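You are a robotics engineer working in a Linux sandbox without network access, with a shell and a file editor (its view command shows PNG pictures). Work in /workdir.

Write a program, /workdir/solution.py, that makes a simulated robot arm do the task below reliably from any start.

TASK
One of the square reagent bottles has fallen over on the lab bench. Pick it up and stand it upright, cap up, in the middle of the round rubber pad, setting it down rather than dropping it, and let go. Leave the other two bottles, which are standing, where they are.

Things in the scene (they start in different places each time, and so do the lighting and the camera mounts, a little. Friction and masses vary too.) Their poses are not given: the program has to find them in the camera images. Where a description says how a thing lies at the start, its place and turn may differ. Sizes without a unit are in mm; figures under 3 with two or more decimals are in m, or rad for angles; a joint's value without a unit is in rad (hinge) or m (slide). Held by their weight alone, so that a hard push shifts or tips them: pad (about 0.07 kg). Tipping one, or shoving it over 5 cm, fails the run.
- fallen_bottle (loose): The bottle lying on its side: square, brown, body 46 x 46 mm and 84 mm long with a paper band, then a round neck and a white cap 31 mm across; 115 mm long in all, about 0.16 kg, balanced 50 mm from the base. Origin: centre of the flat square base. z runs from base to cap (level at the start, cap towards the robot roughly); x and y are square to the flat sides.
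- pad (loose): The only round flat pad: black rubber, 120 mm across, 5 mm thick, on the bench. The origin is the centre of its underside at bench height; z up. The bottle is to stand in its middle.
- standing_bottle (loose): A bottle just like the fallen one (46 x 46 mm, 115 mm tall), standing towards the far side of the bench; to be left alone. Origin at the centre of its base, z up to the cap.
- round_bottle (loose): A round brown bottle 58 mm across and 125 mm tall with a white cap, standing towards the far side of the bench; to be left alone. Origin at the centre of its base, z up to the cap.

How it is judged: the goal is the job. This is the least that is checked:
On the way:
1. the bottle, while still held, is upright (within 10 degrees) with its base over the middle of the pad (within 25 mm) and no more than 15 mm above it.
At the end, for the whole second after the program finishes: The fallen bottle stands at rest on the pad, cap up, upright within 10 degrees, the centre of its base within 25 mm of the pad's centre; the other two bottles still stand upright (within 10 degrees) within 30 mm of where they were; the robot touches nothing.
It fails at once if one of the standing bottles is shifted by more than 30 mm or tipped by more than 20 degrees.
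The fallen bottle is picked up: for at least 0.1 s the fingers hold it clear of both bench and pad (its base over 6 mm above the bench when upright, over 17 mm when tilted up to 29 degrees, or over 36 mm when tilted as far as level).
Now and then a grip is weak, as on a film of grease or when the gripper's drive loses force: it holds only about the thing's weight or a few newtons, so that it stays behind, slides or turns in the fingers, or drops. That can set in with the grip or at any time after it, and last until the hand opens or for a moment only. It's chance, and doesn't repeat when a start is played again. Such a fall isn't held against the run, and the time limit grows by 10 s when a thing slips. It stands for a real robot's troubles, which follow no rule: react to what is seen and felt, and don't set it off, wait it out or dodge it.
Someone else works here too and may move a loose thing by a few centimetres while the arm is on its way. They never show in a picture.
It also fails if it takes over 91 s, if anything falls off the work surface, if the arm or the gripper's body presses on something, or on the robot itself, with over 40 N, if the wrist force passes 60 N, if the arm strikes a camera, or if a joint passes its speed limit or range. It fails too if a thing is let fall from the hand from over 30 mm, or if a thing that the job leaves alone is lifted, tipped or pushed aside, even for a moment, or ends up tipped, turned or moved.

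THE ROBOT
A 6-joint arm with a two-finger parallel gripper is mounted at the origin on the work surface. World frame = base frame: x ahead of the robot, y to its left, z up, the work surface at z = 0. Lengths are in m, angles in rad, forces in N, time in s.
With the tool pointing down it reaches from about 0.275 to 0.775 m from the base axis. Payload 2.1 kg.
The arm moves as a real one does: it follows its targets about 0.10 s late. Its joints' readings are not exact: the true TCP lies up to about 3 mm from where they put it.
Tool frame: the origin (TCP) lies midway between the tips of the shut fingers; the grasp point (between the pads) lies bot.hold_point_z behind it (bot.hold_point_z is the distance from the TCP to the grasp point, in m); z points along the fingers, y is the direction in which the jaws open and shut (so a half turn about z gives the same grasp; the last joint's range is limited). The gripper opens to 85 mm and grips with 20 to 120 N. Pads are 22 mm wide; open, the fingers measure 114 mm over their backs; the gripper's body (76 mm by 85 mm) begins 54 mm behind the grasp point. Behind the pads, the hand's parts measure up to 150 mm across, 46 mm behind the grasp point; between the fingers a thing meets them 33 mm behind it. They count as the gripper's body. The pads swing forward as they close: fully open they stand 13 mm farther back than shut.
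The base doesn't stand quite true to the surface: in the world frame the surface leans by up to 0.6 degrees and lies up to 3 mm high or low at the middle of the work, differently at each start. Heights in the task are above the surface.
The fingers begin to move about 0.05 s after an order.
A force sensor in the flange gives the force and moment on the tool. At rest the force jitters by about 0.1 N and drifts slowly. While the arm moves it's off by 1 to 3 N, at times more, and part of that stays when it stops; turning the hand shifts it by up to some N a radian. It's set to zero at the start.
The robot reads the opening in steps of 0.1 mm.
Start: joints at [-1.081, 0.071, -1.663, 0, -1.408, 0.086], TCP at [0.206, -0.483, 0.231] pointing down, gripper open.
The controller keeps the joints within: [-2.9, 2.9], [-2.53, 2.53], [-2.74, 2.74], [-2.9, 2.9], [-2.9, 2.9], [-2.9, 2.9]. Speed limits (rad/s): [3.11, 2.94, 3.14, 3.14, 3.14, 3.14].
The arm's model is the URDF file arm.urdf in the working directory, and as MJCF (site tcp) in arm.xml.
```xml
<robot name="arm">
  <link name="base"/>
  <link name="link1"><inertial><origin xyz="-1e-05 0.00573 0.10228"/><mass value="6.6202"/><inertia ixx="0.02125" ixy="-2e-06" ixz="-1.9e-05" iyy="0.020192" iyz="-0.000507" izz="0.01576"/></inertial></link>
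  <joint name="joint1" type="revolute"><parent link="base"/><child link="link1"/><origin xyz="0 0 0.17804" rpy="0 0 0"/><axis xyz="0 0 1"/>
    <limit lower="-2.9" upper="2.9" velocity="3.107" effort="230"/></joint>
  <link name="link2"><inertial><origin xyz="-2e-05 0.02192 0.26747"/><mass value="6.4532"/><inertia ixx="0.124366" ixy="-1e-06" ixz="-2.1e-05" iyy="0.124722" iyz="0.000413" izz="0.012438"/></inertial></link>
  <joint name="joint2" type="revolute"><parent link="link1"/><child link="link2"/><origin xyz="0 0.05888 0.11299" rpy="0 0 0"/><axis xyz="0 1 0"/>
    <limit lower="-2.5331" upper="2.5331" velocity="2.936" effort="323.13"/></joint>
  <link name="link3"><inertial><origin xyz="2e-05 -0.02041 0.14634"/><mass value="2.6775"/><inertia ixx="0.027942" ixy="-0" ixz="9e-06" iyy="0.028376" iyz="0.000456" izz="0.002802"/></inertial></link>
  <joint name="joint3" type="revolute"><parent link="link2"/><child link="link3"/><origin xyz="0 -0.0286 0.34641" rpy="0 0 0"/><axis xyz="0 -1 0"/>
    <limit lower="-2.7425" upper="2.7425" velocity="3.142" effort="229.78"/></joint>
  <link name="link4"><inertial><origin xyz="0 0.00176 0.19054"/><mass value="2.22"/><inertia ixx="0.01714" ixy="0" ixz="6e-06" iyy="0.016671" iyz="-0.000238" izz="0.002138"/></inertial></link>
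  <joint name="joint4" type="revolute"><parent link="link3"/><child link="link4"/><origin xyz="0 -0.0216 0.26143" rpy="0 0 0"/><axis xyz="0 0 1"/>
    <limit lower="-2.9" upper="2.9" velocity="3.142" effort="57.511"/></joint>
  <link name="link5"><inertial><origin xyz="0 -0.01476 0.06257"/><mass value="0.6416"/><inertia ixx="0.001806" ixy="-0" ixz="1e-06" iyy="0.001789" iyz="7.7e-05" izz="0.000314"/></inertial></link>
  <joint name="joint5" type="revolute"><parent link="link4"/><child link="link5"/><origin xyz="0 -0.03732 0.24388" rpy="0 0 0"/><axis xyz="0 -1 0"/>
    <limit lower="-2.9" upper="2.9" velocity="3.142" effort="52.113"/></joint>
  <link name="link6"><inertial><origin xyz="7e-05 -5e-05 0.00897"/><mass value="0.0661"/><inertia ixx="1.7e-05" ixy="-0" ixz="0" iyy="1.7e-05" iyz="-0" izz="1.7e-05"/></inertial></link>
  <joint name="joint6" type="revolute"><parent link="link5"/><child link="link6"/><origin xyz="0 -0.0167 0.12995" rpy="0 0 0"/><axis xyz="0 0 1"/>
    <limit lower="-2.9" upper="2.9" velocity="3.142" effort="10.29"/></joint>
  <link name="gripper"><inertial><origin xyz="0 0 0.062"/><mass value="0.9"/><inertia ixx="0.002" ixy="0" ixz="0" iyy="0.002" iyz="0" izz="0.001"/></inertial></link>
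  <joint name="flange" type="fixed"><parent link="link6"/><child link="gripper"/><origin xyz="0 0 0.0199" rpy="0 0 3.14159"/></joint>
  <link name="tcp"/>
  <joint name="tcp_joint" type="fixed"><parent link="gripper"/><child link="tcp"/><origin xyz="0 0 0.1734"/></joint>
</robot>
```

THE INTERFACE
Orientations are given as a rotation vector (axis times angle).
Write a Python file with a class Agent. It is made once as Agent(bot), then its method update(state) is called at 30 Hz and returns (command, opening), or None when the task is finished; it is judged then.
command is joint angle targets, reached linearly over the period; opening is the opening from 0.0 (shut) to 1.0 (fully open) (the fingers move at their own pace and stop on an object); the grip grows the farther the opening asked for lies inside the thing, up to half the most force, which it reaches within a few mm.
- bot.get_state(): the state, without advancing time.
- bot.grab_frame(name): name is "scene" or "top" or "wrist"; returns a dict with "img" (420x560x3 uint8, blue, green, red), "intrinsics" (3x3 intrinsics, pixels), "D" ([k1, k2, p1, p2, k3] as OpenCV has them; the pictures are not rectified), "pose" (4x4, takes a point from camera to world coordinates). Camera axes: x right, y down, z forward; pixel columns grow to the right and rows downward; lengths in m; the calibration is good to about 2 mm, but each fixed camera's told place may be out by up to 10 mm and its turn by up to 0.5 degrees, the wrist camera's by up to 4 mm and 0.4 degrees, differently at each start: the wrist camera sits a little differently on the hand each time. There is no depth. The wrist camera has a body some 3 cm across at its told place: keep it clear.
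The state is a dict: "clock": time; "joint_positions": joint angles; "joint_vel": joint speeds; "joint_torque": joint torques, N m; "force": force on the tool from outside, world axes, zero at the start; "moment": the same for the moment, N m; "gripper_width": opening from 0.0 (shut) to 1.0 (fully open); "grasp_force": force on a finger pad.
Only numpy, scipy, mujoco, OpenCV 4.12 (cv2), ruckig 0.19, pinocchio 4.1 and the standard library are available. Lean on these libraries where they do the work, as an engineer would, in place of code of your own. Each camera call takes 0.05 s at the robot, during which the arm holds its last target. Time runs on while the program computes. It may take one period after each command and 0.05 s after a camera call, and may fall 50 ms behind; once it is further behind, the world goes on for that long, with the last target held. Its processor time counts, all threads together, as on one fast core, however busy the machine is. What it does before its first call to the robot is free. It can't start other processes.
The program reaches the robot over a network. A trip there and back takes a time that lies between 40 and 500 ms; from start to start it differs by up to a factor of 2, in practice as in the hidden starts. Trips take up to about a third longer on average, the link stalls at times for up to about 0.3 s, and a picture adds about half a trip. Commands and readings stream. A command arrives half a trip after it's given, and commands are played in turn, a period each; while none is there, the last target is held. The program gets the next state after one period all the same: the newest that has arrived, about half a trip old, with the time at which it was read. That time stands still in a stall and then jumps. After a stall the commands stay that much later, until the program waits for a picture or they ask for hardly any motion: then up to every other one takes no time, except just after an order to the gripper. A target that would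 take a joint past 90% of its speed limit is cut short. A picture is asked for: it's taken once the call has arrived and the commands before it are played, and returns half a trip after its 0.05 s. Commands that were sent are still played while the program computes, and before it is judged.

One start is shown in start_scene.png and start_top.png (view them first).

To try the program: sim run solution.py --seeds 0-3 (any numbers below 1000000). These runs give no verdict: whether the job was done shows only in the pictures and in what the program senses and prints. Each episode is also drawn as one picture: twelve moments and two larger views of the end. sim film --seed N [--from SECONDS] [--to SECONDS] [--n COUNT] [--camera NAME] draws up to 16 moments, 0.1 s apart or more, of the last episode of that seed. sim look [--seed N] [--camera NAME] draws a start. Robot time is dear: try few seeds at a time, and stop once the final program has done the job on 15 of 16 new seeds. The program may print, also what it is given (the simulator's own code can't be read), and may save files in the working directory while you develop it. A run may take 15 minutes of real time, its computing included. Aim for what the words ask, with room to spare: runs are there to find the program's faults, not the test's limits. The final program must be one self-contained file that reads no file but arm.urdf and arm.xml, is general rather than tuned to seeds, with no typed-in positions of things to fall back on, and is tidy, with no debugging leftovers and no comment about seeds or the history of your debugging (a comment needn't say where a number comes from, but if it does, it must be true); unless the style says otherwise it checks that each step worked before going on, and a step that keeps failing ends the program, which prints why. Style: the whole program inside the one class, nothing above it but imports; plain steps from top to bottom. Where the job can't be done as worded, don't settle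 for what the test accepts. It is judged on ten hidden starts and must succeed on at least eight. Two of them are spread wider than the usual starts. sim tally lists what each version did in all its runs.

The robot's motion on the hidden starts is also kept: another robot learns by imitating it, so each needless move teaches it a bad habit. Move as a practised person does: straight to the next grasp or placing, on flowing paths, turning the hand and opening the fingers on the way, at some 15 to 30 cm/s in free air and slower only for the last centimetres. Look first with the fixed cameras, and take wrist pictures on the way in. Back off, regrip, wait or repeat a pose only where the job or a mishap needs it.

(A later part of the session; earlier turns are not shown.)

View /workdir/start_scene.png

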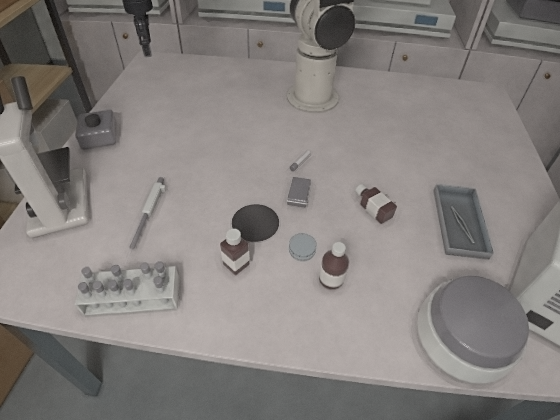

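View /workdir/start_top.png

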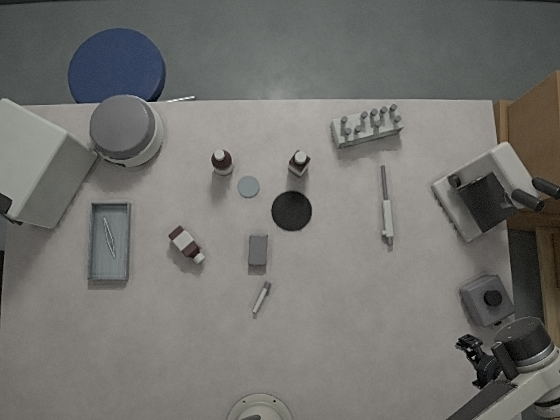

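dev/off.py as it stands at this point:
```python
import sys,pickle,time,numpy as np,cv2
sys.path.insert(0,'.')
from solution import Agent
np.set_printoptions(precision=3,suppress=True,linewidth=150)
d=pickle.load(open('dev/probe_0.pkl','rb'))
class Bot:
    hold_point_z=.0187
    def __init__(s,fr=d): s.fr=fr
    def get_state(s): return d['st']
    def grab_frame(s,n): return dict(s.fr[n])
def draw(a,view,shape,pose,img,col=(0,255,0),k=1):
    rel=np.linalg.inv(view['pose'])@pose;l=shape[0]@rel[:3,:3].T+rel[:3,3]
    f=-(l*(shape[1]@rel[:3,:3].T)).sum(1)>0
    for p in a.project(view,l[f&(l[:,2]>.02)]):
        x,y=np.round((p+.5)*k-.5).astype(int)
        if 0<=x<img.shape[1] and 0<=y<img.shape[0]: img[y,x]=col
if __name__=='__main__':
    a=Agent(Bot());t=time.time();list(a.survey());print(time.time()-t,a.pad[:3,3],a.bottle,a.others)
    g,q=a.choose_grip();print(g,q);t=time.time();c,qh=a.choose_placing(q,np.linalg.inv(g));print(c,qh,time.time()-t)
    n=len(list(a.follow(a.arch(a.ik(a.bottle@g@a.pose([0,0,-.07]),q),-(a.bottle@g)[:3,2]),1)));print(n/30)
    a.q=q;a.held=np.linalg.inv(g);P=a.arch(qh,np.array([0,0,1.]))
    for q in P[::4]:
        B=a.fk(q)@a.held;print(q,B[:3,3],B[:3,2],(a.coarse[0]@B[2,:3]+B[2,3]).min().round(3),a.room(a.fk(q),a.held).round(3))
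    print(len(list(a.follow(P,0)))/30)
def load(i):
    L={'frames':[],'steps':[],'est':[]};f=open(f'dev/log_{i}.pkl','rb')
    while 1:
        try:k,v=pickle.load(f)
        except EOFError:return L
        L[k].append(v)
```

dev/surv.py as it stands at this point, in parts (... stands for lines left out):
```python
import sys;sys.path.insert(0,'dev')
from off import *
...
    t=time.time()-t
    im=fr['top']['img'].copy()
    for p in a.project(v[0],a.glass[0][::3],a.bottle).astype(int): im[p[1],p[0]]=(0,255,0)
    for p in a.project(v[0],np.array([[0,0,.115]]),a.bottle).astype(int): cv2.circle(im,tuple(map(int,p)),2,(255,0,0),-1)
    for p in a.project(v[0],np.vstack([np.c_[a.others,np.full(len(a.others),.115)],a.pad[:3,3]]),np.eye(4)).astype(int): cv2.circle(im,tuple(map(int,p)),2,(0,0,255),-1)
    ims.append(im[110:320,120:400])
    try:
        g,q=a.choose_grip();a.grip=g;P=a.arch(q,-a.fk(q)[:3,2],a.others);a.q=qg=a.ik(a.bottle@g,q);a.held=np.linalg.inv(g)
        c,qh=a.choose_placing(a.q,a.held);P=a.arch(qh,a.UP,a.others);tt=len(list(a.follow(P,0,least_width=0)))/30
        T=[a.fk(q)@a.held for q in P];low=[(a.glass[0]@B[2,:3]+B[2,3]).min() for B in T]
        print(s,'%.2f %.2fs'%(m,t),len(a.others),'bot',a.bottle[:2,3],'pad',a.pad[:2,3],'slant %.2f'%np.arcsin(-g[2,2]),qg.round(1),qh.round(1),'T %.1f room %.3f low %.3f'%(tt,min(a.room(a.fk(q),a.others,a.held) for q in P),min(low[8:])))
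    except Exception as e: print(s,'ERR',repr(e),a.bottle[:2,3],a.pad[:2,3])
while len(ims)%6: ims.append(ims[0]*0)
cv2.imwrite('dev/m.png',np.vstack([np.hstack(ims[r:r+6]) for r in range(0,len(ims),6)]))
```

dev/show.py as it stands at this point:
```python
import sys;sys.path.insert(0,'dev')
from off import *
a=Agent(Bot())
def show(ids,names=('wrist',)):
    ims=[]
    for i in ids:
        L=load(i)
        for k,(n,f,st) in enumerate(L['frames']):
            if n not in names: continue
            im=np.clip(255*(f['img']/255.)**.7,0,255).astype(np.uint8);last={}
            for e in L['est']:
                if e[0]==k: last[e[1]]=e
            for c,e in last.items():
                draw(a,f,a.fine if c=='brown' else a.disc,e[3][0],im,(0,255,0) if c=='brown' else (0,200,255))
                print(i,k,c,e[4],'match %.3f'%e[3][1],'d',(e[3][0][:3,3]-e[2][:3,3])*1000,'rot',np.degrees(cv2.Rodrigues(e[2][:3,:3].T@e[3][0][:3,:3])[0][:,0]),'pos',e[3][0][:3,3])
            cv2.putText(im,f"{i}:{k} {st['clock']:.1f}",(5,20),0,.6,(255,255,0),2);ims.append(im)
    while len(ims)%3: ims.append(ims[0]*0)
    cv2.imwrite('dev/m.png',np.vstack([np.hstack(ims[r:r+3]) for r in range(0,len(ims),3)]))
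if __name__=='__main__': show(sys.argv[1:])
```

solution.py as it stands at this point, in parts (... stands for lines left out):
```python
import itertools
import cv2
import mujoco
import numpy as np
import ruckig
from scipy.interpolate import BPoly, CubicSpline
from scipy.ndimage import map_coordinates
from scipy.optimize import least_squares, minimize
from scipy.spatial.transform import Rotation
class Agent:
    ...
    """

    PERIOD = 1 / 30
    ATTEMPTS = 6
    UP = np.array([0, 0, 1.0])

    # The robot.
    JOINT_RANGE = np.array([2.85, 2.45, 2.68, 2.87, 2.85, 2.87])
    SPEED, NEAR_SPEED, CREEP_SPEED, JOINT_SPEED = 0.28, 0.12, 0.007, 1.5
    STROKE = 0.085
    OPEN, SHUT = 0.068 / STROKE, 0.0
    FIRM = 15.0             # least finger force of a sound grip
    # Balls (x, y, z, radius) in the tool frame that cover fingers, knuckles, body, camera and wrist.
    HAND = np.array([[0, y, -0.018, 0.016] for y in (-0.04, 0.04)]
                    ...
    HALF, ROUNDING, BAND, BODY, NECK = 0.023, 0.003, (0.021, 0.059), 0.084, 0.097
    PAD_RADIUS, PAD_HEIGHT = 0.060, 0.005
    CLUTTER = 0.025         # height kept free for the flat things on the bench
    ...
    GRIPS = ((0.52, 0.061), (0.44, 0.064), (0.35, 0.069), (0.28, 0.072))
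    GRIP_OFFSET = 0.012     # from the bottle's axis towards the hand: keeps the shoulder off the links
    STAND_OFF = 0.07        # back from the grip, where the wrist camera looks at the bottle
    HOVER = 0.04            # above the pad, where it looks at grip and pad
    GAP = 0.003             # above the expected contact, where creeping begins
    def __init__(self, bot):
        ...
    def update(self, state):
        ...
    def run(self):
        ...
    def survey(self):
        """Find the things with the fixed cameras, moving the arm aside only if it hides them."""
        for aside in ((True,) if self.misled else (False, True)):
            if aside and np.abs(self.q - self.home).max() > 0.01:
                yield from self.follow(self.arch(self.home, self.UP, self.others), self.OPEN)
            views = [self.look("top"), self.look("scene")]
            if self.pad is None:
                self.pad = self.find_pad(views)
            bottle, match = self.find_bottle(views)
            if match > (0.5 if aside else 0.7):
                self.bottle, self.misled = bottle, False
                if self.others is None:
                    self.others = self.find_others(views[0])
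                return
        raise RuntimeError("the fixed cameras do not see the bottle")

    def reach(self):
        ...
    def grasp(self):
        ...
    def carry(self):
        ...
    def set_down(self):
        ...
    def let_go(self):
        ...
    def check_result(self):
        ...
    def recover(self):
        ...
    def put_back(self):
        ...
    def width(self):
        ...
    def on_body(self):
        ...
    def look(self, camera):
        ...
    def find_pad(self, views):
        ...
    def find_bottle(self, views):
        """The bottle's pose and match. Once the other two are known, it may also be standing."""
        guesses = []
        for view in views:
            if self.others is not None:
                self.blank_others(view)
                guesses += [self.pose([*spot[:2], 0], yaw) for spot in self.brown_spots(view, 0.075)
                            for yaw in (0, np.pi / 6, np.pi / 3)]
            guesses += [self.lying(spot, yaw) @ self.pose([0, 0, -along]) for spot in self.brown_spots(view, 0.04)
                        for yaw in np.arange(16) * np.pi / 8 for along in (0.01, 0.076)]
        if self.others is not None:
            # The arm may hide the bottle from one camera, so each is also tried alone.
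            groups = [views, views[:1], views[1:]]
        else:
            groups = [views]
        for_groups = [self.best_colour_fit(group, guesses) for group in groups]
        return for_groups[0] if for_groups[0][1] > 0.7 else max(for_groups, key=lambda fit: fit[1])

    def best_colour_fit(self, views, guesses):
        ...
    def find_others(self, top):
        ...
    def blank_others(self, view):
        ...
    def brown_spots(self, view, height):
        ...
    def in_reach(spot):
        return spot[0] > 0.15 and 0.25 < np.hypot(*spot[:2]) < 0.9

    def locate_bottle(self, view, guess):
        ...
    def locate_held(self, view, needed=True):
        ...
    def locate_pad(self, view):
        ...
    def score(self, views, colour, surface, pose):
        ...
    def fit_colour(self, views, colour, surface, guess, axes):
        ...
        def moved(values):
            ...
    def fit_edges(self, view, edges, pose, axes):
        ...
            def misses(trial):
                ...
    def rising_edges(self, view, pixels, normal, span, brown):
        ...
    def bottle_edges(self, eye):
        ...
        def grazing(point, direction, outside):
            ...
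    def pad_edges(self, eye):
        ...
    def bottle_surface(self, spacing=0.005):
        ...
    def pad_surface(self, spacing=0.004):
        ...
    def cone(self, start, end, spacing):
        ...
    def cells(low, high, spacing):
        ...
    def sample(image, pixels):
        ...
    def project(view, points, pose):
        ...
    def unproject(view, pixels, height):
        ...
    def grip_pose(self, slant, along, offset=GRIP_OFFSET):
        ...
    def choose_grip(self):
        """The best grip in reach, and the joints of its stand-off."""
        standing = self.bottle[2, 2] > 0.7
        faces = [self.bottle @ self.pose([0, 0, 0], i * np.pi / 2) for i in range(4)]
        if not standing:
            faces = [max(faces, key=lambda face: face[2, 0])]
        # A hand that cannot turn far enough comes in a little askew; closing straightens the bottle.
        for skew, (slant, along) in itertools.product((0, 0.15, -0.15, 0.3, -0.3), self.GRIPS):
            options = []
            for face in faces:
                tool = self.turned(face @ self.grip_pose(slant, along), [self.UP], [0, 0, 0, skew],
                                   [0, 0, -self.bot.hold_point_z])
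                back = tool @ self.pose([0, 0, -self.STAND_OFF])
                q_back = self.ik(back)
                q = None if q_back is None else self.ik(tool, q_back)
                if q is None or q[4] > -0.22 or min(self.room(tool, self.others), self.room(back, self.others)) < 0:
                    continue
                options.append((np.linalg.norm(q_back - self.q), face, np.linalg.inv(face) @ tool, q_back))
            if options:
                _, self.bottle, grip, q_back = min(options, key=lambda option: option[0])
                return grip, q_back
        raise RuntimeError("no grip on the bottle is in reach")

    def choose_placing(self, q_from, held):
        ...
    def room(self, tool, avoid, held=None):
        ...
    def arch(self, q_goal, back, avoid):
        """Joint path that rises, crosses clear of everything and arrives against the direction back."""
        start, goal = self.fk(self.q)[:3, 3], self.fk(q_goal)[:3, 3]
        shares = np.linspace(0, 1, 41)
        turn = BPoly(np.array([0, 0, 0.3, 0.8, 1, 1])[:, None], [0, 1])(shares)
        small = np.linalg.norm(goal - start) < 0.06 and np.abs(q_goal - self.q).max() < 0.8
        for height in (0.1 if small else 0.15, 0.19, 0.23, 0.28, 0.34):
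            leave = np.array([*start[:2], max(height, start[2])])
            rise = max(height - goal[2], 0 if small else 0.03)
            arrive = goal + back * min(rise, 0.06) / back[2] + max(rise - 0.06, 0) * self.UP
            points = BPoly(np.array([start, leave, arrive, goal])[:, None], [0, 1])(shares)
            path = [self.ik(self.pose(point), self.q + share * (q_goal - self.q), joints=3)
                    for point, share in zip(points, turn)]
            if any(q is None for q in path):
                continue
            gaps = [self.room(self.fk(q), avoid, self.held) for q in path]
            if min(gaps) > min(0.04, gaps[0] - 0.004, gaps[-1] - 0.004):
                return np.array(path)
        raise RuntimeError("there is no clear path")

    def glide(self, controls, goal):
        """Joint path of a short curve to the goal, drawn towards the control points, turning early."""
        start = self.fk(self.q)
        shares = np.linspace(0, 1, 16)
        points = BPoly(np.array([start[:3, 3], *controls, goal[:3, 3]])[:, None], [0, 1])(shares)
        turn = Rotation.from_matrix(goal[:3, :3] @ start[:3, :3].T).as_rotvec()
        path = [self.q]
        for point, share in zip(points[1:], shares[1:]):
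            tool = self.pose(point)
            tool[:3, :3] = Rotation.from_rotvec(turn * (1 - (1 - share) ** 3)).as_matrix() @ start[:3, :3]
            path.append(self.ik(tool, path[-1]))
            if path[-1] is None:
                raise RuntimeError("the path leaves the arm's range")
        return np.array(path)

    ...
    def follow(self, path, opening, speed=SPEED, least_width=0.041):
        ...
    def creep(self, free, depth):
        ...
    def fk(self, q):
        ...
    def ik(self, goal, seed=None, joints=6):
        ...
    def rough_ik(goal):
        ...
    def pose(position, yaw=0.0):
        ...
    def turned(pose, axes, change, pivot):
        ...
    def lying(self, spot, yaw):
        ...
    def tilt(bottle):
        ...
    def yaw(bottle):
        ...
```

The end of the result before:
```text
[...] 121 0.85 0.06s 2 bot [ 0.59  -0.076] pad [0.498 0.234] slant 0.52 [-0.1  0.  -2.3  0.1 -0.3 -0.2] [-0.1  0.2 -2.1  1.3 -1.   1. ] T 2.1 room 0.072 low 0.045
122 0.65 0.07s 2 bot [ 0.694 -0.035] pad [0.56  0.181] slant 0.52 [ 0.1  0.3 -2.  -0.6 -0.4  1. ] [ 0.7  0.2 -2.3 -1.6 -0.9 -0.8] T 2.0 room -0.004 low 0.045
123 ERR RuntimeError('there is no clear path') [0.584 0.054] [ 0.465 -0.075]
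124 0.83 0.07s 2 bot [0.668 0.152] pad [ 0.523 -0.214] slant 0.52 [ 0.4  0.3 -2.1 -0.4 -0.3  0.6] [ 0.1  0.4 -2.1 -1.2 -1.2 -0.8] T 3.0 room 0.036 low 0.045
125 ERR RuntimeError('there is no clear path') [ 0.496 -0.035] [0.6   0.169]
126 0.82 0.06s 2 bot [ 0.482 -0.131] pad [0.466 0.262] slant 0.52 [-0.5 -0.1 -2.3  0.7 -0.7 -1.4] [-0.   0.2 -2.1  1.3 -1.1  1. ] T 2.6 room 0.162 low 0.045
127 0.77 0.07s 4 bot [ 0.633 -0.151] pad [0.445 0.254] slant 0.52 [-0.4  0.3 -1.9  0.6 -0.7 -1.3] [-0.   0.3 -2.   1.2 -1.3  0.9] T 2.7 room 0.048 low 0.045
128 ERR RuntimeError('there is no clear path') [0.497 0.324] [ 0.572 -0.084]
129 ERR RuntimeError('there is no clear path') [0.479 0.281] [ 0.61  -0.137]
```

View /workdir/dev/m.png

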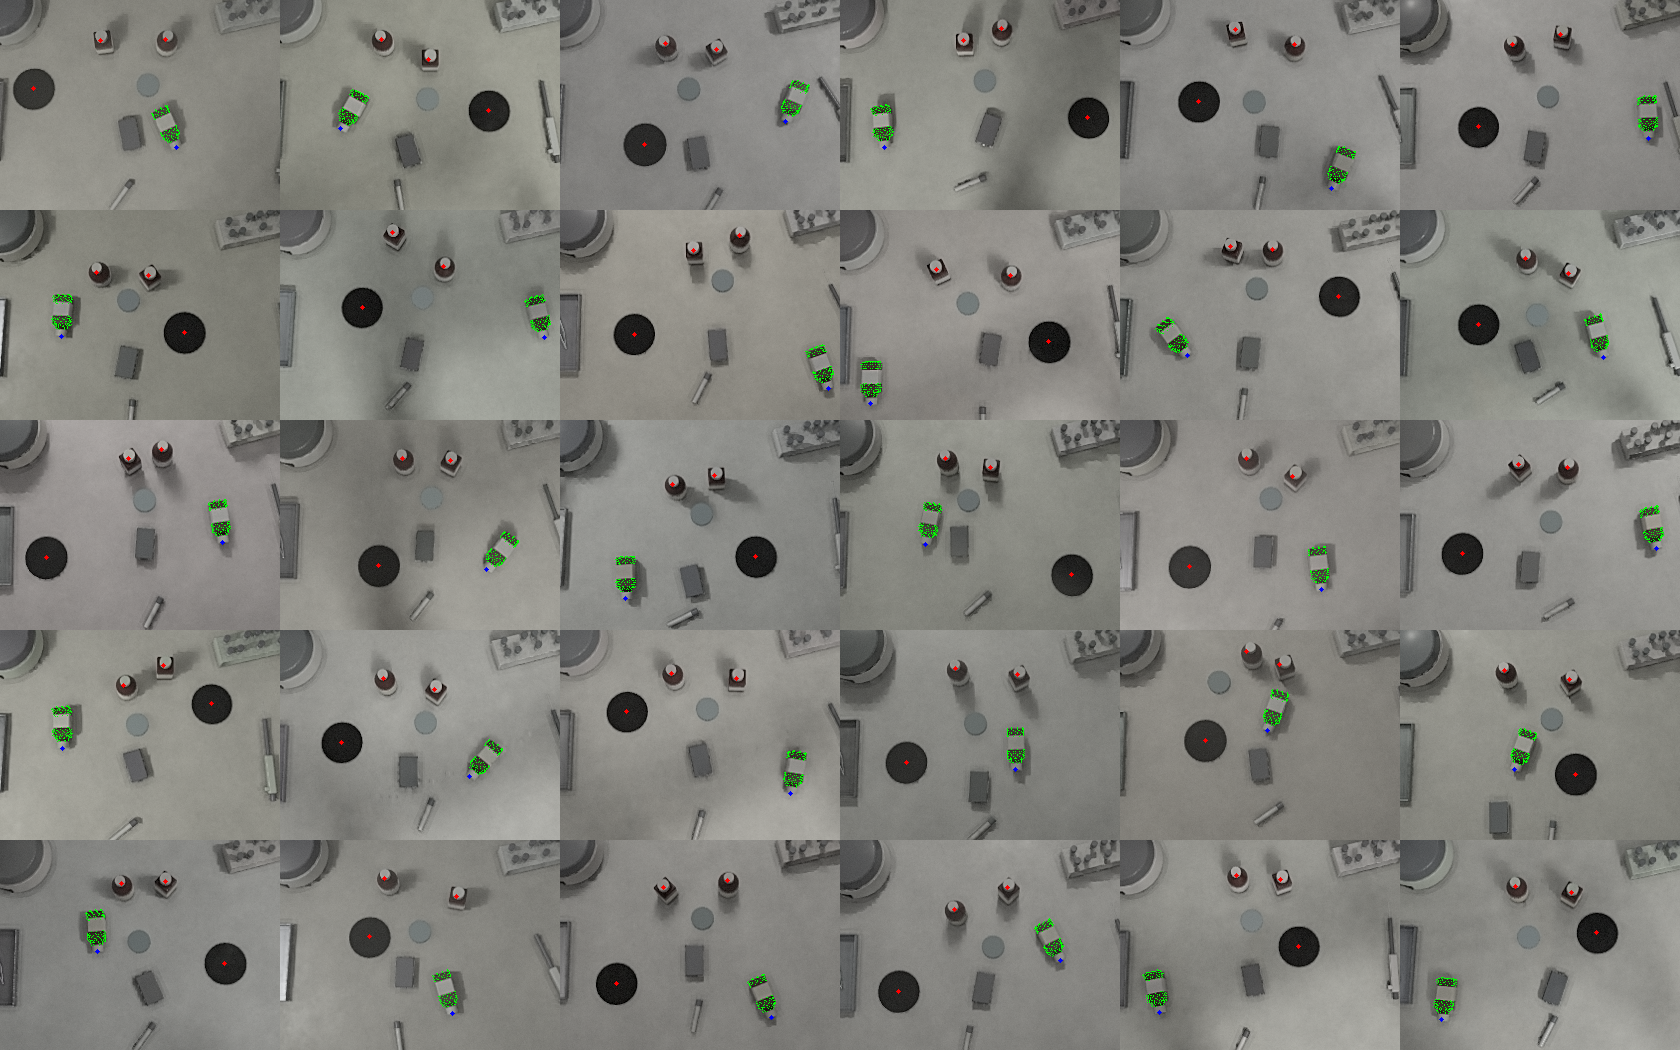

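```bash
cd /workdir; python3 - <<'E'
s=open('solution.py').read()
old=s[s.index("        for height in (0.1 if small"):s.index("            path = [self.ik(self.pose(point), self.q + share")]
new='''        for height, bow in itertools.product((0.1 if small else 0.15, 0.19, 0.23, 0.28, 0.34), (0, 0.04, 0.08, 0.13)):
            leave = np.array([*start[:2], max(height, start[2])])
            rise = max(height - goal[2], 0 if small else 0.03)
            arrive = goal + back * min(rise, 0.06) / back[2] + max(rise - 0.06, 0) * self.UP
            points = BPoly(np.array([start, leave, arrive, goal])[:, None], [0, 1])(shares)
            # Bowing away from the base keeps the elbow from folding up.
            points[:, :2] *= (1 + bow * np.sin(np.pi * shares) ** 2 / np.linalg.norm(points[:, :2], axis=1))[:, None]
'''
s=s.replace(old,new)
s=s.replace("if any(q is None for q in path):","if any(q is None or q[2] < min(-2.58, self.q[2] - 0.03, q_goal[2] - 0.03) for q in path):")
s=s.replace('''        for aside in ((True,) if self.misled else (False, True)):
            if aside and np.abs(self.q - self.home).max() > 0.01:
                yield''','''        for move_aside in (self.misled, True):
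            aside = np.abs(self.q - self.home).max() < 0.01
            if move_aside and not aside:
                aside = True
                yield''')
s=s.replace("if match > (0.5 if aside else 0.7):","if match > (0.45 if aside else 0.65):").replace("for_groups[0][1] > 0.7","for_groups[0][1] > 0.65")
open('solution.py','w').write(s)
s=open('dev/surv.py').read()
s=s.replace("g,q=a.choose_grip();a.grip=g;P=a.arch(q,-a.fk(q)[:3,2],a.others);","t=time.time();g,q=a.choose_grip();a.grip=g;P=a.arch(q,-a.fk(q)[:3,2],a.others);print('   reach %.2fs T %.1f rmin %.2f'%(time.time()-t,len(list(a.follow(P,0)))/30,min(np.hypot(*a.fk(x)[:2,3]) for x in P)),a.others.ravel() if len(a.others)!=2 else '',end='');")
open('dev/surv.py','w').write(s)
E
python3 dev/surv.py
```

View /workdir/dev/looks/127_top.png

```text
   reach 0.01s T 2.6 rmin 0.43 100 0.89 1799217622.97s 2 bot [ 0.56  -0.031] pad [0.625 0.335] slant 0.52 [-0.2  0.  -2.2  0.6 -0.6 -1.1] [ 0.2  0.4 -1.8  1.5 -0.7  1.1] T 2.6 room 0.062 low 0.045
   reach 0.01s T 3.6 rmin 0.38 101 0.85 1799217623.12s 2 bot [0.607 0.19 ] pad [ 0.558 -0.169] slant 0.52 [ 0.7  0.3 -2.  -0.7 -0.7  1.7] [ 0.2  0.4 -2.  -1.2 -1.2 -0.8] T 2.8 room 0.045 low 0.045
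   reach 0.01s T 2.3 rmin 0.50 102 0.81 1799217623.32s 2 bot [ 0.633 -0.258] pad [0.464 0.18 ] slant 0.52 [-0.3  0.2 -2.1 -0.2 -0.3  0.3] [-0.2  0.2 -2.1  1.2 -1.2  0.9] T 2.4 room 0.089 low 0.045
   reach 0.05s T 3.8 rmin 0.43 103 0.80 1799217623.44s 2 bot [0.568 0.304] pad [ 0.54  -0.279] slant 0.52 [ 0.7  0.2 -2.2 -0.7 -0.4  1.2] [-0.   0.4 -2.1 -1.3 -1.1 -0.8] T 3.0 room 0.106 low 0.045
104 ERR RuntimeError('there is no clear path') [ 0.451 -0.216] [0.586 0.201]
   reach 0.01s T 2.1 rmin 0.51 105 0.75 1799217623.99s 2 bot [ 0.594 -0.274] pad [0.513 0.2  ] slant 0.52 [-0.5  0.2 -2.   0.5 -0.5 -1. ] [-0.1  0.3 -1.9  1.2 -1.2  1. ] T 2.6 room 0.114 low 0.045
   reach 0.03s T 3.6 rmin 0.42 [ 0.672  0.129  0.662 -0.006  0.475 -0.702  0.438 -0.704]106 0.70 1799217624.11s 4 bot [0.629 0.243] pad [ 0.526 -0.1  ] slant 0.52 [ 0.6  0.3 -2.1 -0.7 -0.5  1.2] [ 0.4  0.3 -2.2 -1.2 -1.2 -0.7] T 2.8 room 0.048 low 0.045
   reach 0.01s T 2.1 rmin 0.52 107 0.73 1799217624.38s 2 bot [ 0.621 -0.295] pad [0.598 0.192] slant 0.52 [-0.6  0.4 -1.8  0.6 -0.7 -1.3] [-0.1  0.4 -1.8  1.3 -1.1  1. ] T 3.2 room 0.063 low 0.045
   reach 0.01s T 2.0 rmin 0.49 108 0.76 1799217624.63s 2 bot [ 0.481 -0.291] pad [0.522 0.212] slant 0.52 [-0.8  0.2 -2.   0.7 -0.8 -1.6] [-0.1  0.3 -1.9  1.2 -1.2  1. ] T 2.9 room 0.144 low 0.045
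   reach 0.10s T 3.9 rmin 0.41 109 0.82 1799217624.75s 2 bot [0.442 0.325] pad [ 0.499 -0.169] slant 0.52 [ 1.   0.  -2.3 -0.8 -0.6  1.6] [ 0.3  0.3 -2.1 -1.2 -1.2 -0.7] T 2.9 room 0.074 low 0.045
   reach 0.04s T 3.6 rmin 0.44 110 0.84 1799217624.96s 2 bot [0.551 0.296] pad [ 0.628 -0.2  ] slant 0.52 [ 0.5  0.1 -2.2  0.2 -0.4 -0.4] [ 0.1  0.5 -1.9 -1.4 -1.  -0.9] T 2.6 room 0.064 low 0.045
   reach 0.01s T 2.3 rmin 0.46 111 0.78 1799217625.13s 2 bot [ 0.567 -0.124] pad [0.549 0.201] slant 0.52 [-0.4  0.1 -2.2  0.6 -0.5 -1.1] [-0.1  0.2 -2.1  1.4 -0.9  1. ] T 2.5 room 0.045 low 0.045
   reach 0.01s T 2.4 rmin 0.50 112 0.80 1799217625.30s 2 bot [ 0.638 -0.193] pad [0.483 0.291] slant 0.52 [-0.4  0.3 -2.   0.5 -0.5 -0.9] [ 0.1  0.4 -1.9  1.2 -1.2  1. ] T 2.7 room 0.100 low 0.045
   reach 0.01s T 2.3 rmin 0.46 113 0.82 1799217625.42s 2 bot [ 0.54 -0.23] pad [0.461 0.14 ] slant 0.52 [-0.2  0.  -2.3 -0.7 -0.4  1.1] [-0.3  0.2 -2.   1.1 -1.3  0.9] T 2.3 room 0.157 low 0.045
114 ERR RuntimeError('there is no clear path') [0.484 0.229] [ 0.486 -0.132]
   reach 0.02s T 3.4 rmin 0.43 115 0.66 1799217626.11s 2 bot [0.633 0.155] pad [ 0.436 -0.231] slant 0.52 [ 0.5  0.2 -2.1 -0.7 -0.5  1.3] [ 0.1  0.3 -2.2 -1.1 -1.2 -0.7] T 2.5 room 0.060 low 0.045
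   reach 0.01s T 2.3 rmin 0.42 116 0.91 1799217626.24s 2 bot [ 0.509 -0.134] pad [0.458 0.223] slant 0.52 [-0.4 -0.1 -2.4  0.5 -0.5 -0.9] [-0.1  0.1 -2.2  1.3 -1.   1. ] T 2.4 room 0.124 low 0.045
   reach 0.01s T 2.2 rmin 0.52 117 0.76 1799217626.35s 2 bot [ 0.618 -0.279] pad [0.495 0.246] slant 0.52 [-0.6  0.4 -1.8  0.6 -0.6 -1.2] [-0.   0.4 -1.9  1.1 -1.3  1. ] T 2.9 room 0.073 low 0.045
   reach 0.02s T 3.7 rmin 0.43 118 0.76 1799217626.47s 2 bot [0.651 0.246] pad [ 0.665 -0.179] slant 0.52 [ 0.6  0.3 -2.  -0.6 -0.4  1. ] [-0.1  0.3 -2.2 -2.  -0.6 -0.7] T 2.9 room 0.044 low 0.045
   reach 0.01s T 2.4 rmin 0.44 119 0.83 1799217626.72s 2 bot [ 0.545 -0.187] pad [0.555 0.249] slant 0.52 [-0.1  0.  -2.4 -0.8 -0.4  1.3] [-0.   0.3 -2.   1.3 -1.   1. ] T 2.5 room 0.066 low 0.045
   reach 0.01s T 2.1 rmin 0.47 120 0.82 1799217626.85s 2 bot [ 0.524 -0.245] pad [0.644 0.237] slant 0.52 [-0.5 -0.  -2.3  0.4 -0.4 -0.6] [ 0.1  0.3 -2.   1.7 -0.5  1. ] T 2.7 room 0.040 low 0.045
   reach 0.01s T 2.6 rmin 0.44 121 0.85 1799217626.99s 2 bot [ 0.59  -0.076] pad [0.498 0.234] slant 0.52 [-0.1  0.  -2.3  0.1 -0.3 -0.2] [-0.1  0.2 -2.1  1.3 -1.   1. ] T 2.1 room 0.072 low 0.045
   reach 0.01s T 3.0 rmin 0.46 122 0.65 1799217627.10s 2 bot [ 0.694 -0.035] pad [0.56  0.181] slant 0.52 [ 0.1  0.3 -2.  -0.6 -0.4  1. ] [ 0.7  0.2 -2.3 -1.6 -0.9 -0.8] T 2.0 room -0.004 low 0.045
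   reach 0.02s T 3.1 rmin 0.43 123 0.80 1799217627.22s 2 bot [0.584 0.054] pad [ 0.465 -0.075] slant 0.52 [ 0.4  0.1 -2.3 -0.8 -0.5  1.4] [ 0.5  0.1 -2.4 -1.3 -1.1 -0.7] T 2.2 room 0.100 low 0.045
   reach 0.01s T 3.4 rmin 0.42 124 0.83 1799217627.35s 2 bot [0.668 0.152] pad [ 0.523 -0.214] slant 0.52 [ 0.4  0.3 -2.1 -0.4 -0.3  0.6] [ 0.1  0.4 -2.1 -1.2 -1.2 -0.8] T 3.0 room 0.036 low 0.045
   reach 0.04s T 2.7 rmin 0.41 125 0.86 1799217627.62s 2 bot [ 0.496 -0.035] pad [0.6   0.169] slant 0.52 [-0.2 -0.2 -2.5  0.5 -0.5 -0.9] [-0.1  0.2 -2.1  1.5 -0.8  1.1] T 2.2 room 0.066 low 0.045
   reach 0.01s T 2.2 rmin 0.42 126 0.82 1799217627.77s 2 bot [ 0.482 -0.131] pad [0.466 0.262] slant 0.52 [-0.5 -0.1 -2.3  0.7 -0.7 -1.4] [-0.   0.2 -2.1  1.3 -1.1  1. ] T 2.6 room 0.162 low 0.045
   reach 0.01s T 2.4 rmin 0.50 [ 0.711 -0.056  0.654  0.082  0.544 -0.694  0.501 -0.717]127 0.77 1799217627.89s 4 bot [ 0.633 -0.151] pad [0.445 0.254] slant 0.52 [-0.4  0.3 -1.9  0.6 -0.7 -1.3] [-0.   0.3 -2.   1.2 -1.3  0.9] T 2.7 room 0.048 low 0.045
   reach 0.08s T 3.8 rmin 0.44 [ 0.745  0.08   0.734 -0.037  0.524 -0.678]128 0.79 1799217628.01s 3 bot [0.497 0.324] pad [ 0.572 -0.084] slant 0.52 [ 0.8  0.1 -2.3 -0.8 -0.4  1.3] [ 0.3  0.3 -2.2 -1.4 -1.1 -0.8] T 2.5 room 0.083 low 0.045
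   reach 0.08s T 3.8 rmin 0.43 129 0.79 1799217628.20s 2 bot [0.479 0.281] pad [ 0.61  -0.137] slant 0.52 [ 0.9  0.1 -2.3 -0.8 -0.6  1.6] [ 0.   0.2 -2.3 -1.9 -0.7 -0.7] T 2.7 room 0.029 low 0.045
```

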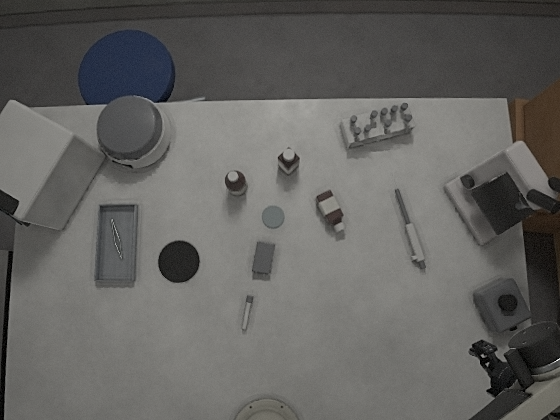

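```bash
cd /workdir; python3 - <<'E'
s=open('solution.py').read()
s=s.replace("return spot[0] > 0.15 and 0.25 < np.hypot(*spot[:2]) < 0.9","return spot[0] > 0.15 and abs(spot[1]) < 0.56 and 0.25 < np.hypot(*spot[:2]) < 0.92")
s=s.replace('''                if q is None or q[4] > -0.22 or min(self.room(tool, self.others), self.room(back, self.others)) < 0:
                    continue
''','''                if q is None or q[4] > -0.22 or min(self.room(tool, self.others), self.room(back, self.others)) < 0:
                    continue
                if q[2] < -2.5 and slant > self.GRIPS[-1][0]:
                    continue
''')
s=s.replace("min(-2.58, self.q[2] - 0.03, q_goal[2] - 0.03)","min(-2.6, self.q[2] - 0.1, q_goal[2] - 0.1)").replace("2.45, 2.68, 2.87","2.45, 2.7, 2.87")
open('solution.py','w').write(s)
E
cat > dev/mc.py <<'E'
import sys;sys.path.insert(0,'dev')
from off import *
import collections
rng=np.random.default_rng(0);mode=sys.argv[1];a=Agent(Bot());C=collections.Counter();vm=0;am=0;Tm=0
for i in range(int(sys.argv[2])):
    while 1:
        o=np.c_[rng.uniform(.64,.8,2),rng.uniform(-.15,.18,2)];b=np.array([rng.uniform(.37,.68),rng.uniform(-.38,.38)]);p=np.array([rng.uniform(.40,.70),rng.uniform(-.36,.36)])
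        if np.linalg.norm(o[0]-o[1])>.08 and np.linalg.norm(o-b,axis=1).min()>.11 and np.linalg.norm(o-p,axis=1).min()>.10 and (mode!='start' or np.linalg.norm(b-p)>.13):break
    a.others=o;a.pad=a.pose([*p,0]);a.q=a.home;a.held=None
    yaw=np.pi+rng.uniform(-.8,.8) if mode=='start' else rng.uniform(0,6.28)
    a.bottle=a.lying(b,yaw)@a.pose([0,0,-.05]) if mode!='stand' else a.pose([*b,0],yaw)
    st='grip'
    try:
        def go(P,sp=a.SPEED):
            global vm,am,Tm
            Q=np.array([c[0] for c in a.follow(P,0,sp,0)]);vm=max(vm,abs(np.diff(Q,axis=0)).max()*30);am=max(am,abs(np.diff(Q,2,axis=0)).max(initial=0)*900);Tm=max(Tm,len(Q)/30)
        g,q=a.choose_grip();st='reach';go(a.arch(q,-a.fk(q)[:3,2],np.vstack([o,b]) if mode=='stand' else o));st='in';G=a.bottle@g;go(a.glide([G[:3,3]-.06*G[:3,2]]*2,G),.12)
        sl=np.arcsin(-g[2,2]);a.held=np.linalg.inv(a.grip_pose(sl,(g@[0,0,-.0187,1])[2]))
        st='place';c,qh=a.choose_placing(a.q,a.held)
        if qh is None: raise RuntimeError
        st='carry';P=a.arch(qh,a.UP,o);go(P)
        T=[a.fk(q)@a.held for q in P];low=np.array([min((a.glass[0]@B[2,:3]+B[2,3]).min(),(B@[0,0,.115,1])[2]-.016) for B in T]);mv=np.array([max(np.linalg.norm(((B-T[0])@[0,0,z,1])[:2]) for z in (0,.115)) for B in T])
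        if low[mv>.02].min(initial=1)<.025 or low.min()<-.002: print('low',b,p,low[mv>.02].min(),low.min())
        st='down';G=a.pose([0,0,-.04])@a.fk(a.q);go(a.glide([],G),.12);go(a.glide([],a.pose([0,0,.015])@G@a.pose([0,0,-.07])),.19)
        C['ok %.2f'%sl]+=1
    except RuntimeError as e: C[st]+=1;print(st,'b',b,'r %.2f yaw %.2f'%(np.hypot(*b),(yaw-np.arctan2(b[1],b[0]))%6.283),'p',p,'o',o.ravel())
print(C,'vmax %.2f amax %.1f Tmax %.1f'%(vm,am,Tm))
E
python3 dev/mc.py start 300 > dev/a.txt & python3 dev/mc.py any 150 > dev/b.txt & python3 dev/mc.py stand 100 > dev/c.txt; wait; cat dev/a.txt dev/b.txt dev/c.txt
```

```text
reach b [0.39  0.255] r 0.47 yaw 3.35 p [ 0.515 -0.126] o [0.77  0.066 0.736 0.152]
carry b [ 0.672 -0.298] r 0.74 yaw 3.13 p [ 0.536 -0.076] o [ 0.652  0.041  0.643 -0.087]
carry b [ 0.37  -0.013] r 0.37 yaw 2.76 p [ 0.582 -0.293] o [ 0.713 -0.141  0.736 -0.038]
reach b [0.372 0.314] r 0.49 yaw 2.74 p [ 0.652 -0.292] o [ 0.668 -0.083  0.744 -0.027]
reach b [0.439 0.25 ] r 0.50 yaw 3.03 p [0.623 0.341] o [ 0.655 -0.066  0.669  0.127]
reach b [0.389 0.318] r 0.50 yaw 2.66 p [ 0.484 -0.304] o [ 0.73  -0.044  0.653  0.173]
reach b [0.379 0.285] r 0.47 yaw 2.54 p [0.537 0.176] o [ 0.687 -0.029  0.655  0.14 ]
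carry b [ 0.375 -0.059] r 0.38 yaw 3.04 p [0.566 0.19 ] o [0.673 0.078 0.768 0.048]
reach b [0.415 0.258] r 0.49 yaw 2.96 p [ 0.487 -0.345] o [0.68  0.171 0.698 0.032]
carry b [0.626 0.116] r 0.64 yaw 2.69 p [ 0.641 -0.286] o [ 0.793 -0.048  0.653 -0.009]
Counter({'ok 0.52': 252, 'ok 0.44': 14, 'ok 0.28': 14, 'ok 0.35': 10, 'reach': 6, 'carry': 4}) vmax 1.50 amax 31.4 Tmax 4.2
place b [ 0.636 -0.354] r 0.73 yaw 5.93 p [ 0.619 -0.234] o [ 0.727  0.119  0.79  -0.149]
carry b [ 0.672 -0.298] r 0.74 yaw 1.88 p [ 0.536 -0.076] o [ 0.652  0.041  0.643 -0.087]
Counter({'ok 0.52': 124, 'ok 0.49': 6, 'ok 0.44': 5, 'ok 0.35': 4, 'ok 0.28': 4, 'ok 0.43': 2, 'ok 0.51': 2, 'place': 1, 'carry': 1, 'ok 0.33': 1}) vmax 1.50 amax 11.4 Tmax 4.2
carry b [ 0.672 -0.298] r 0.74 yaw 1.88 p [ 0.536 -0.076] o [ 0.652  0.041  0.643 -0.087]
reach b [0.48 0.18] r 0.51 yaw 3.47 p [ 0.578 -0.211] o [ 0.764 -0.052  0.671  0.047]
reach b [0.481 0.252] r 0.54 yaw 1.95 p [0.541 0.039] o [ 0.672 -0.093  0.654  0.013]
Counter({'ok 0.52': 97, 'reach': 2, 'carry': 1}) vmax 1.37 amax 11.1 Tmax 4.4
```

```bash
cd /workdir; python3 - <<'E'
s=open('solution.py').read()
old=s[s.index("        for height, bow in itertools"):s.index("    def glide(")]
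new='''        shapes = itertools.product((0.1 if small else 0.15, 0.19, 0.23, 0.28, 0.34), (0, 0.04, -0.05, 0.08, 0.13))
        best = (-0.03, None)
        for height, bow in sorted(shapes, key=lambda shape: shape[0] + abs(shape[1])):
            leave = np.array([*start[:2], max(height, start[2])])
            rise = max(height - goal[2], 0 if small else 0.03)
            arrive = goal + back * min(rise, 0.05) / back[2] + max(rise - 0.05, 0) * self.UP
            points = BPoly(np.array([start, leave, arrive, goal])[:, None], [0, 1])(shares)
            # Bowing outwards keeps the elbow from folding up; inwards, it passes the standing bottles.
            points[:, :2] *= (1 + bow * np.sin(np.pi * shares) ** 2 / np.linalg.norm(points[:, :2], axis=1))[:, None]
            path = [self.ik(self.pose(point), self.q + share * (q_goal - self.q), joints=3)
                    for point, share in zip(points, turn)]
            if any(q is None for q in path):
                continue
            path = np.array(path)
            gaps = np.array([self.room(self.fk(q), avoid, self.held) for q in path])
            wanted = np.minimum(0.04, np.minimum(gaps[0] + 0.1 * shares, gaps[-1] + 0.1 * (1 - shares)) - 0.005)
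            spare = np.min(gaps - wanted) if gaps.min() > min(0.008, wanted.min()) else -1
            if spare >= 0 and path[:, 2].min() > min(-2.6, self.q[2] - 0.1, q_goal[2] - 0.1):
                return path
            best = max(best, (min(spare, 0), path), key=lambda option: option[0])
        if best[1] is None:
            raise RuntimeError("there is no clear path")
        return best[1]

'''
s=s.replace(old,new)
open('solution.py','w').write(s)
s=open('dev/mc.py').read()
s=s.replace("Tm=max(Tm,len(Q)/30)","Tm=max(Tm,len(Q)/30)\n            A=abs(np.diff(Q,2,axis=0))*900\n            if A.max()>9: print('acc',st,b,p,A.max(0),A.max(1).argmax(),len(Q),P[0],P[-1])")
open('dev/mc.py','w').write(s)
E
python3 dev/mc.py start 300 > dev/a.txt & python3 dev/mc.py any 150 > dev/b.txt & python3 dev/mc.py stand 100 > dev/c.txt; wait; cat dev/a.txt dev/b.txt dev/c.txt
```

```text
acc reach [ 0.37  -0.013] [ 0.582 -0.293] [ 5.566 25.971 13.532  0.509  0.893  1.728] 71 86 [-1.08   0.071 -1.664  0.    -1.408  0.087] [ 0.316 -0.71  -2.624 -0.217 -1.028  0.822]
acc carry [ 0.37  -0.013] [ 0.582 -0.293] [ 1.028 14.397  8.418  4.236  0.989  4.016] 11 77 [ 0.267 -0.461 -2.631 -0.253 -0.768  0.843] [-0.053  0.482 -2.09  -1.758 -1.12  -0.584]
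acc carry [0.374 0.079] [0.429 0.268] [1.325 9.849 6.078 4.427 1.368 4.458] 13 61 [ 0.175 -0.366 -2.517  0.214 -0.763 -0.7  ] [-0.087  0.165 -2.314  1.599 -1.191  0.694]
reach b [0.372 0.314] r 0.49 yaw 2.74 p [ 0.652 -0.292] o [ 0.668 -0.083  0.744 -0.027]
acc reach [ 0.396 -0.012] [0.534 0.06 ] [4.18  9.949 5.94  0.21  1.04  0.528] 65 80 [-1.08   0.071 -1.664  0.    -1.408  0.087] [ 0.173 -0.643 -2.574 -0.094 -0.943  0.322]
acc carry [ 0.396 -0.012] [0.534 0.06 ] [ 2.967 10.429  5.883  5.823  1.432  2.666] 13 62 [ 0.154 -0.39  -2.569 -0.111 -0.695  0.334] [ 0.599  0.205 -2.473 -1.851 -1.123 -0.463]
acc reach [ 0.375 -0.059] [0.566 0.19 ] [ 4.957 21.099 11.549  0.253  1.007  0.68 ] 67 81 [-1.08   0.071 -1.664  0.    -1.408  0.087] [ 0.071 -0.727 -2.621 -0.106 -0.985  0.372]
acc carry [ 0.375 -0.059] [0.566 0.19 ] [ 1.234 13.532  8.679  5.144  0.808  0.837] 12 72 [ 0.047 -0.464 -2.619 -0.125 -0.722  0.384] [-0.174  0.268 -2.186  1.803 -1.025  0.698]
Counter({'ok 0.52': 259, 'ok 0.28': 16, 'ok 0.44': 14, 'ok 0.35': 10, 'reach': 1}) vmax 1.50 amax 26.0 Tmax 4.2
place b [ 0.636 -0.354] r 0.73 yaw 5.93 p [ 0.619 -0.234] o [ 0.727  0.119  0.79  -0.149]
acc reach [0.372 0.089] [ 0.578 -0.284] [3.61  9.934 6.038 0.22  0.868 0.943] 77 91 [-1.08   0.071 -1.664  0.    -1.408  0.087] [ 0.245 -0.658 -2.56   0.109 -0.976 -0.382]
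acc carry [ 0.396 -0.012] [0.534 0.06 ] [2.506 9.789 5.247 5.243 1.297 4.281] 13 61 [ 0.249 -0.347 -2.554 -0.258 -0.728  0.838] [ 0.599  0.205 -2.473 -1.851 -1.123 -0.463]
Counter({'ok 0.52': 125, 'ok 0.49': 6, 'ok 0.44': 5, 'ok 0.35': 4, 'ok 0.28': 4, 'ok 0.43': 2, 'ok 0.51': 2, 'place': 1, 'ok 0.33': 1}) vmax 1.50 amax 9.9 Tmax 4.2
reach b [0.48 0.18] r 0.51 yaw 3.47 p [ 0.578 -0.211] o [ 0.764 -0.052  0.671  0.047]
acc carry [ 0.453 -0.342] [ 0.48  -0.312] [ 4.438 11.14   8.008  6.362  8.661  4.269] 19 35 [-1.135  0.405 -1.96   1.297 -1.093  0.89 ] [-1.005  0.097 -2.207  1.493 -0.825  1.022]
Counter({'ok 0.52': 99, 'reach': 1}) vmax 1.36 amax 11.1 Tmax 4.5
```

```bash
cd /workdir; sed -i 's/(0, 0.04, -0.05, 0.08, 0.13))/(0, 0.04, -0.05, 0.08, 0.13, 0.18))/' solution.py; python3 dev/mc.py start 300 | grep -v ^acc
cat > dev/show.py <<'E'
import sys;sys.path.insert(0,'dev')
from off import *
a=Agent(Bot())
def show(ids,names=('wrist',)):
    ims=[]
    for i in ids:
        L=load(i)
        for k,(n,f,st) in enumerate(L['frames']):
            if n not in names: continue
            im=np.clip(255*(f['img']/255.)**.7,0,255).astype(np.uint8);best={}
            for e in L['est']:
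                if e[0]==k and (e[1] not in best or e[3][1]>best[e[1]][3][1]): best[e[1]]=e
            for c,e in best.items():
                P=e[3][0];pts=getattr(a,c)((np.linalg.inv(P)@f['pose'])[:3,3])[0]
                for p in np.round(a.project(f,pts,P)).astype(int): cv2.circle(im,tuple(map(int,p)),1,(0,255,0) if c[0]=='b' else (0,200,255),-1)
                print(i,k,'%.1f'%st['clock'],c[:3],'n',sum(x[0]==k and x[1]==c for x in L['est']),'match %.2f'%e[3][1],'d',((P[:3,3]-e[2][:3,3])*1000).round(1),'pos',(P[:3,3]*1000).round(1),'elev %.1f'%np.degrees(np.arcsin(P[2,2])),'grip',((np.linalg.inv(P)@a.fk(st['joint_positions'])@[0,0,-.0187,1])[:3]*1000).round(1) if c[0]=='b' else '')
            cv2.putText(im,f"{i}:{k} {st['clock']:.1f}",(5,20),0,.6,(255,255,0),2);ims.append(im)
        S=L['steps'];g=[s[0]['grasp_force'] for s in S if s[2].startswith('carry')]
        c=[s for s in S if 'creep' in s[2]]
        if c: print('   creep %.1fs'%(len(c)/30),'start %.1f'%(a.fk(c[0][1][0])[2,3]*1000),'contact %.1f'%(a.fk(c[-1][0]['joint_positions'])[2,3]*1000),'min grip',min(g),'cpu max %.2f'%max(s[3] for s in S))
    while len(ims)%3: ims.append(ims[0]*0)
    cv2.imwrite('dev/m.png',np.vstack([np.hstack(ims[r:r+3]) for r in range(0,len(ims),3)]))
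if __name__=='__main__': show(sys.argv[1:])
E
cat solution.py dev/tail.py > dev/logged.py; sim run dev/logged.py --seeds 6-8; python3 dev/show.py 2 3 4
```

View /workdir/dev/m.png

```text
Counter({'ok 0.52': 260, 'ok 0.28': 16, 'ok 0.44': 14, 'ok 0.35': 10}) vmax 1.50 amax 26.0 Tmax 4.2
seed 6: ran (15.15 s, 0.29 s of it while the program computed)
  peaks (forces smoothed over 0.04 s; joint_speed as a share of its limit): {'wrist_N': 13.45, 'joint_speed': 0.38}
  printed:
    dev/log_3.pkl
    Done: the bottle stands 3 mm from the pad's centre, 2.9 degrees from upright.
seed 7: ran (15.07 s, 0.52 s of it while the program computed)
  peaks (forces smoothed over 0.04 s; joint_speed as a share of its limit): {'wrist_N': 26.21, 'joint_speed': 0.43}
  printed:
    dev/log_2.pkl
    Done: the bottle stands 2 mm from the pad's centre, 3.1 degrees from upright.
seed 8: stopped at 6.15 s: the force at the wrist passed 60 N (6.15 s, 0.19 s of it while the program computed)
  peaks (forces smoothed over 0.04 s; joint_speed as a share of its limit): {'wrist_N': 60.51, 'joint_speed': 0.22}; upsets: ['fallen_bottle was moved 16 mm at 3.6 s']
  printed:
    dev/log_4.pkl
seed 6 drawn, picture: /workdir/pics/film_6_6.png
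seed 7 drawn, picture: /workdir/pics/film_6_7.png
seed 8 drawn, picture: /workdir/pics/film_6_8.png
3 run
2 2 5.1 bot n 1 match 1.00 d [-0.5  0.1  2.4] pos [505.  191.7  25.4] elev -0.7 grip [ 72.    1.6 101.4]
2 3 9.7 bot n 1 match 0.87 d [-3.9 -1.3  0.2] pos [555.2 -70.3  46. ] elev 86.9 grip [ 7.8 -4.  61.3]
2 3 9.7 pad n 2 match 0.84 d [0.4 0.2 0.2] pos [561.4 -70.1   0.2] elev 90.0 grip 
2 4 13.6 bot n 1 match 0.68 d [ 2.3 -0.6 -3.9] pos [563.7 -70.7   3.4] elev 86.9 grip [ 74.4  -4.6 114.2]
   creep 0.6s start 59.1 contact 58.6 min grip 61.17583394050598 cpu max 0.40
3 2 4.5 bot n 1 match 0.89 d [-0.9  0.7  3.3] pos [583.9 -94.   26.3] elev 0.6 grip [69.2 -4.8 97.7]
3 3 9.5 bot n 1 match 0.68 d [-1.8 -0.5 -0.3] pos [668.2 251.3  45.4] elev 88.9 grip [ 9.2 -0.8 61.5]
3 3 9.5 pad n 2 match 0.87 d [-0.3  0.2  3. ] pos [671.6 253.7   3. ] elev 90.0 grip 
3 4 13.6 bot n 1 match 0.53 d [ 2.5  0.9 -2.5] pos [674.1 254.5   6.8] elev 87.1 grip [ 77.3  -2.  111.1]
   creep 0.8s start 62.6 contact 61.3 min grip 61.24937295913696 cpu max 0.13
4 2 4.4 bot n 1 match 0.90 d [ 4.9  3.7 -5.3] pos [524.  -53.4  17.7] elev -6.0 grip [ 89.8 -23.6 103.6]
```

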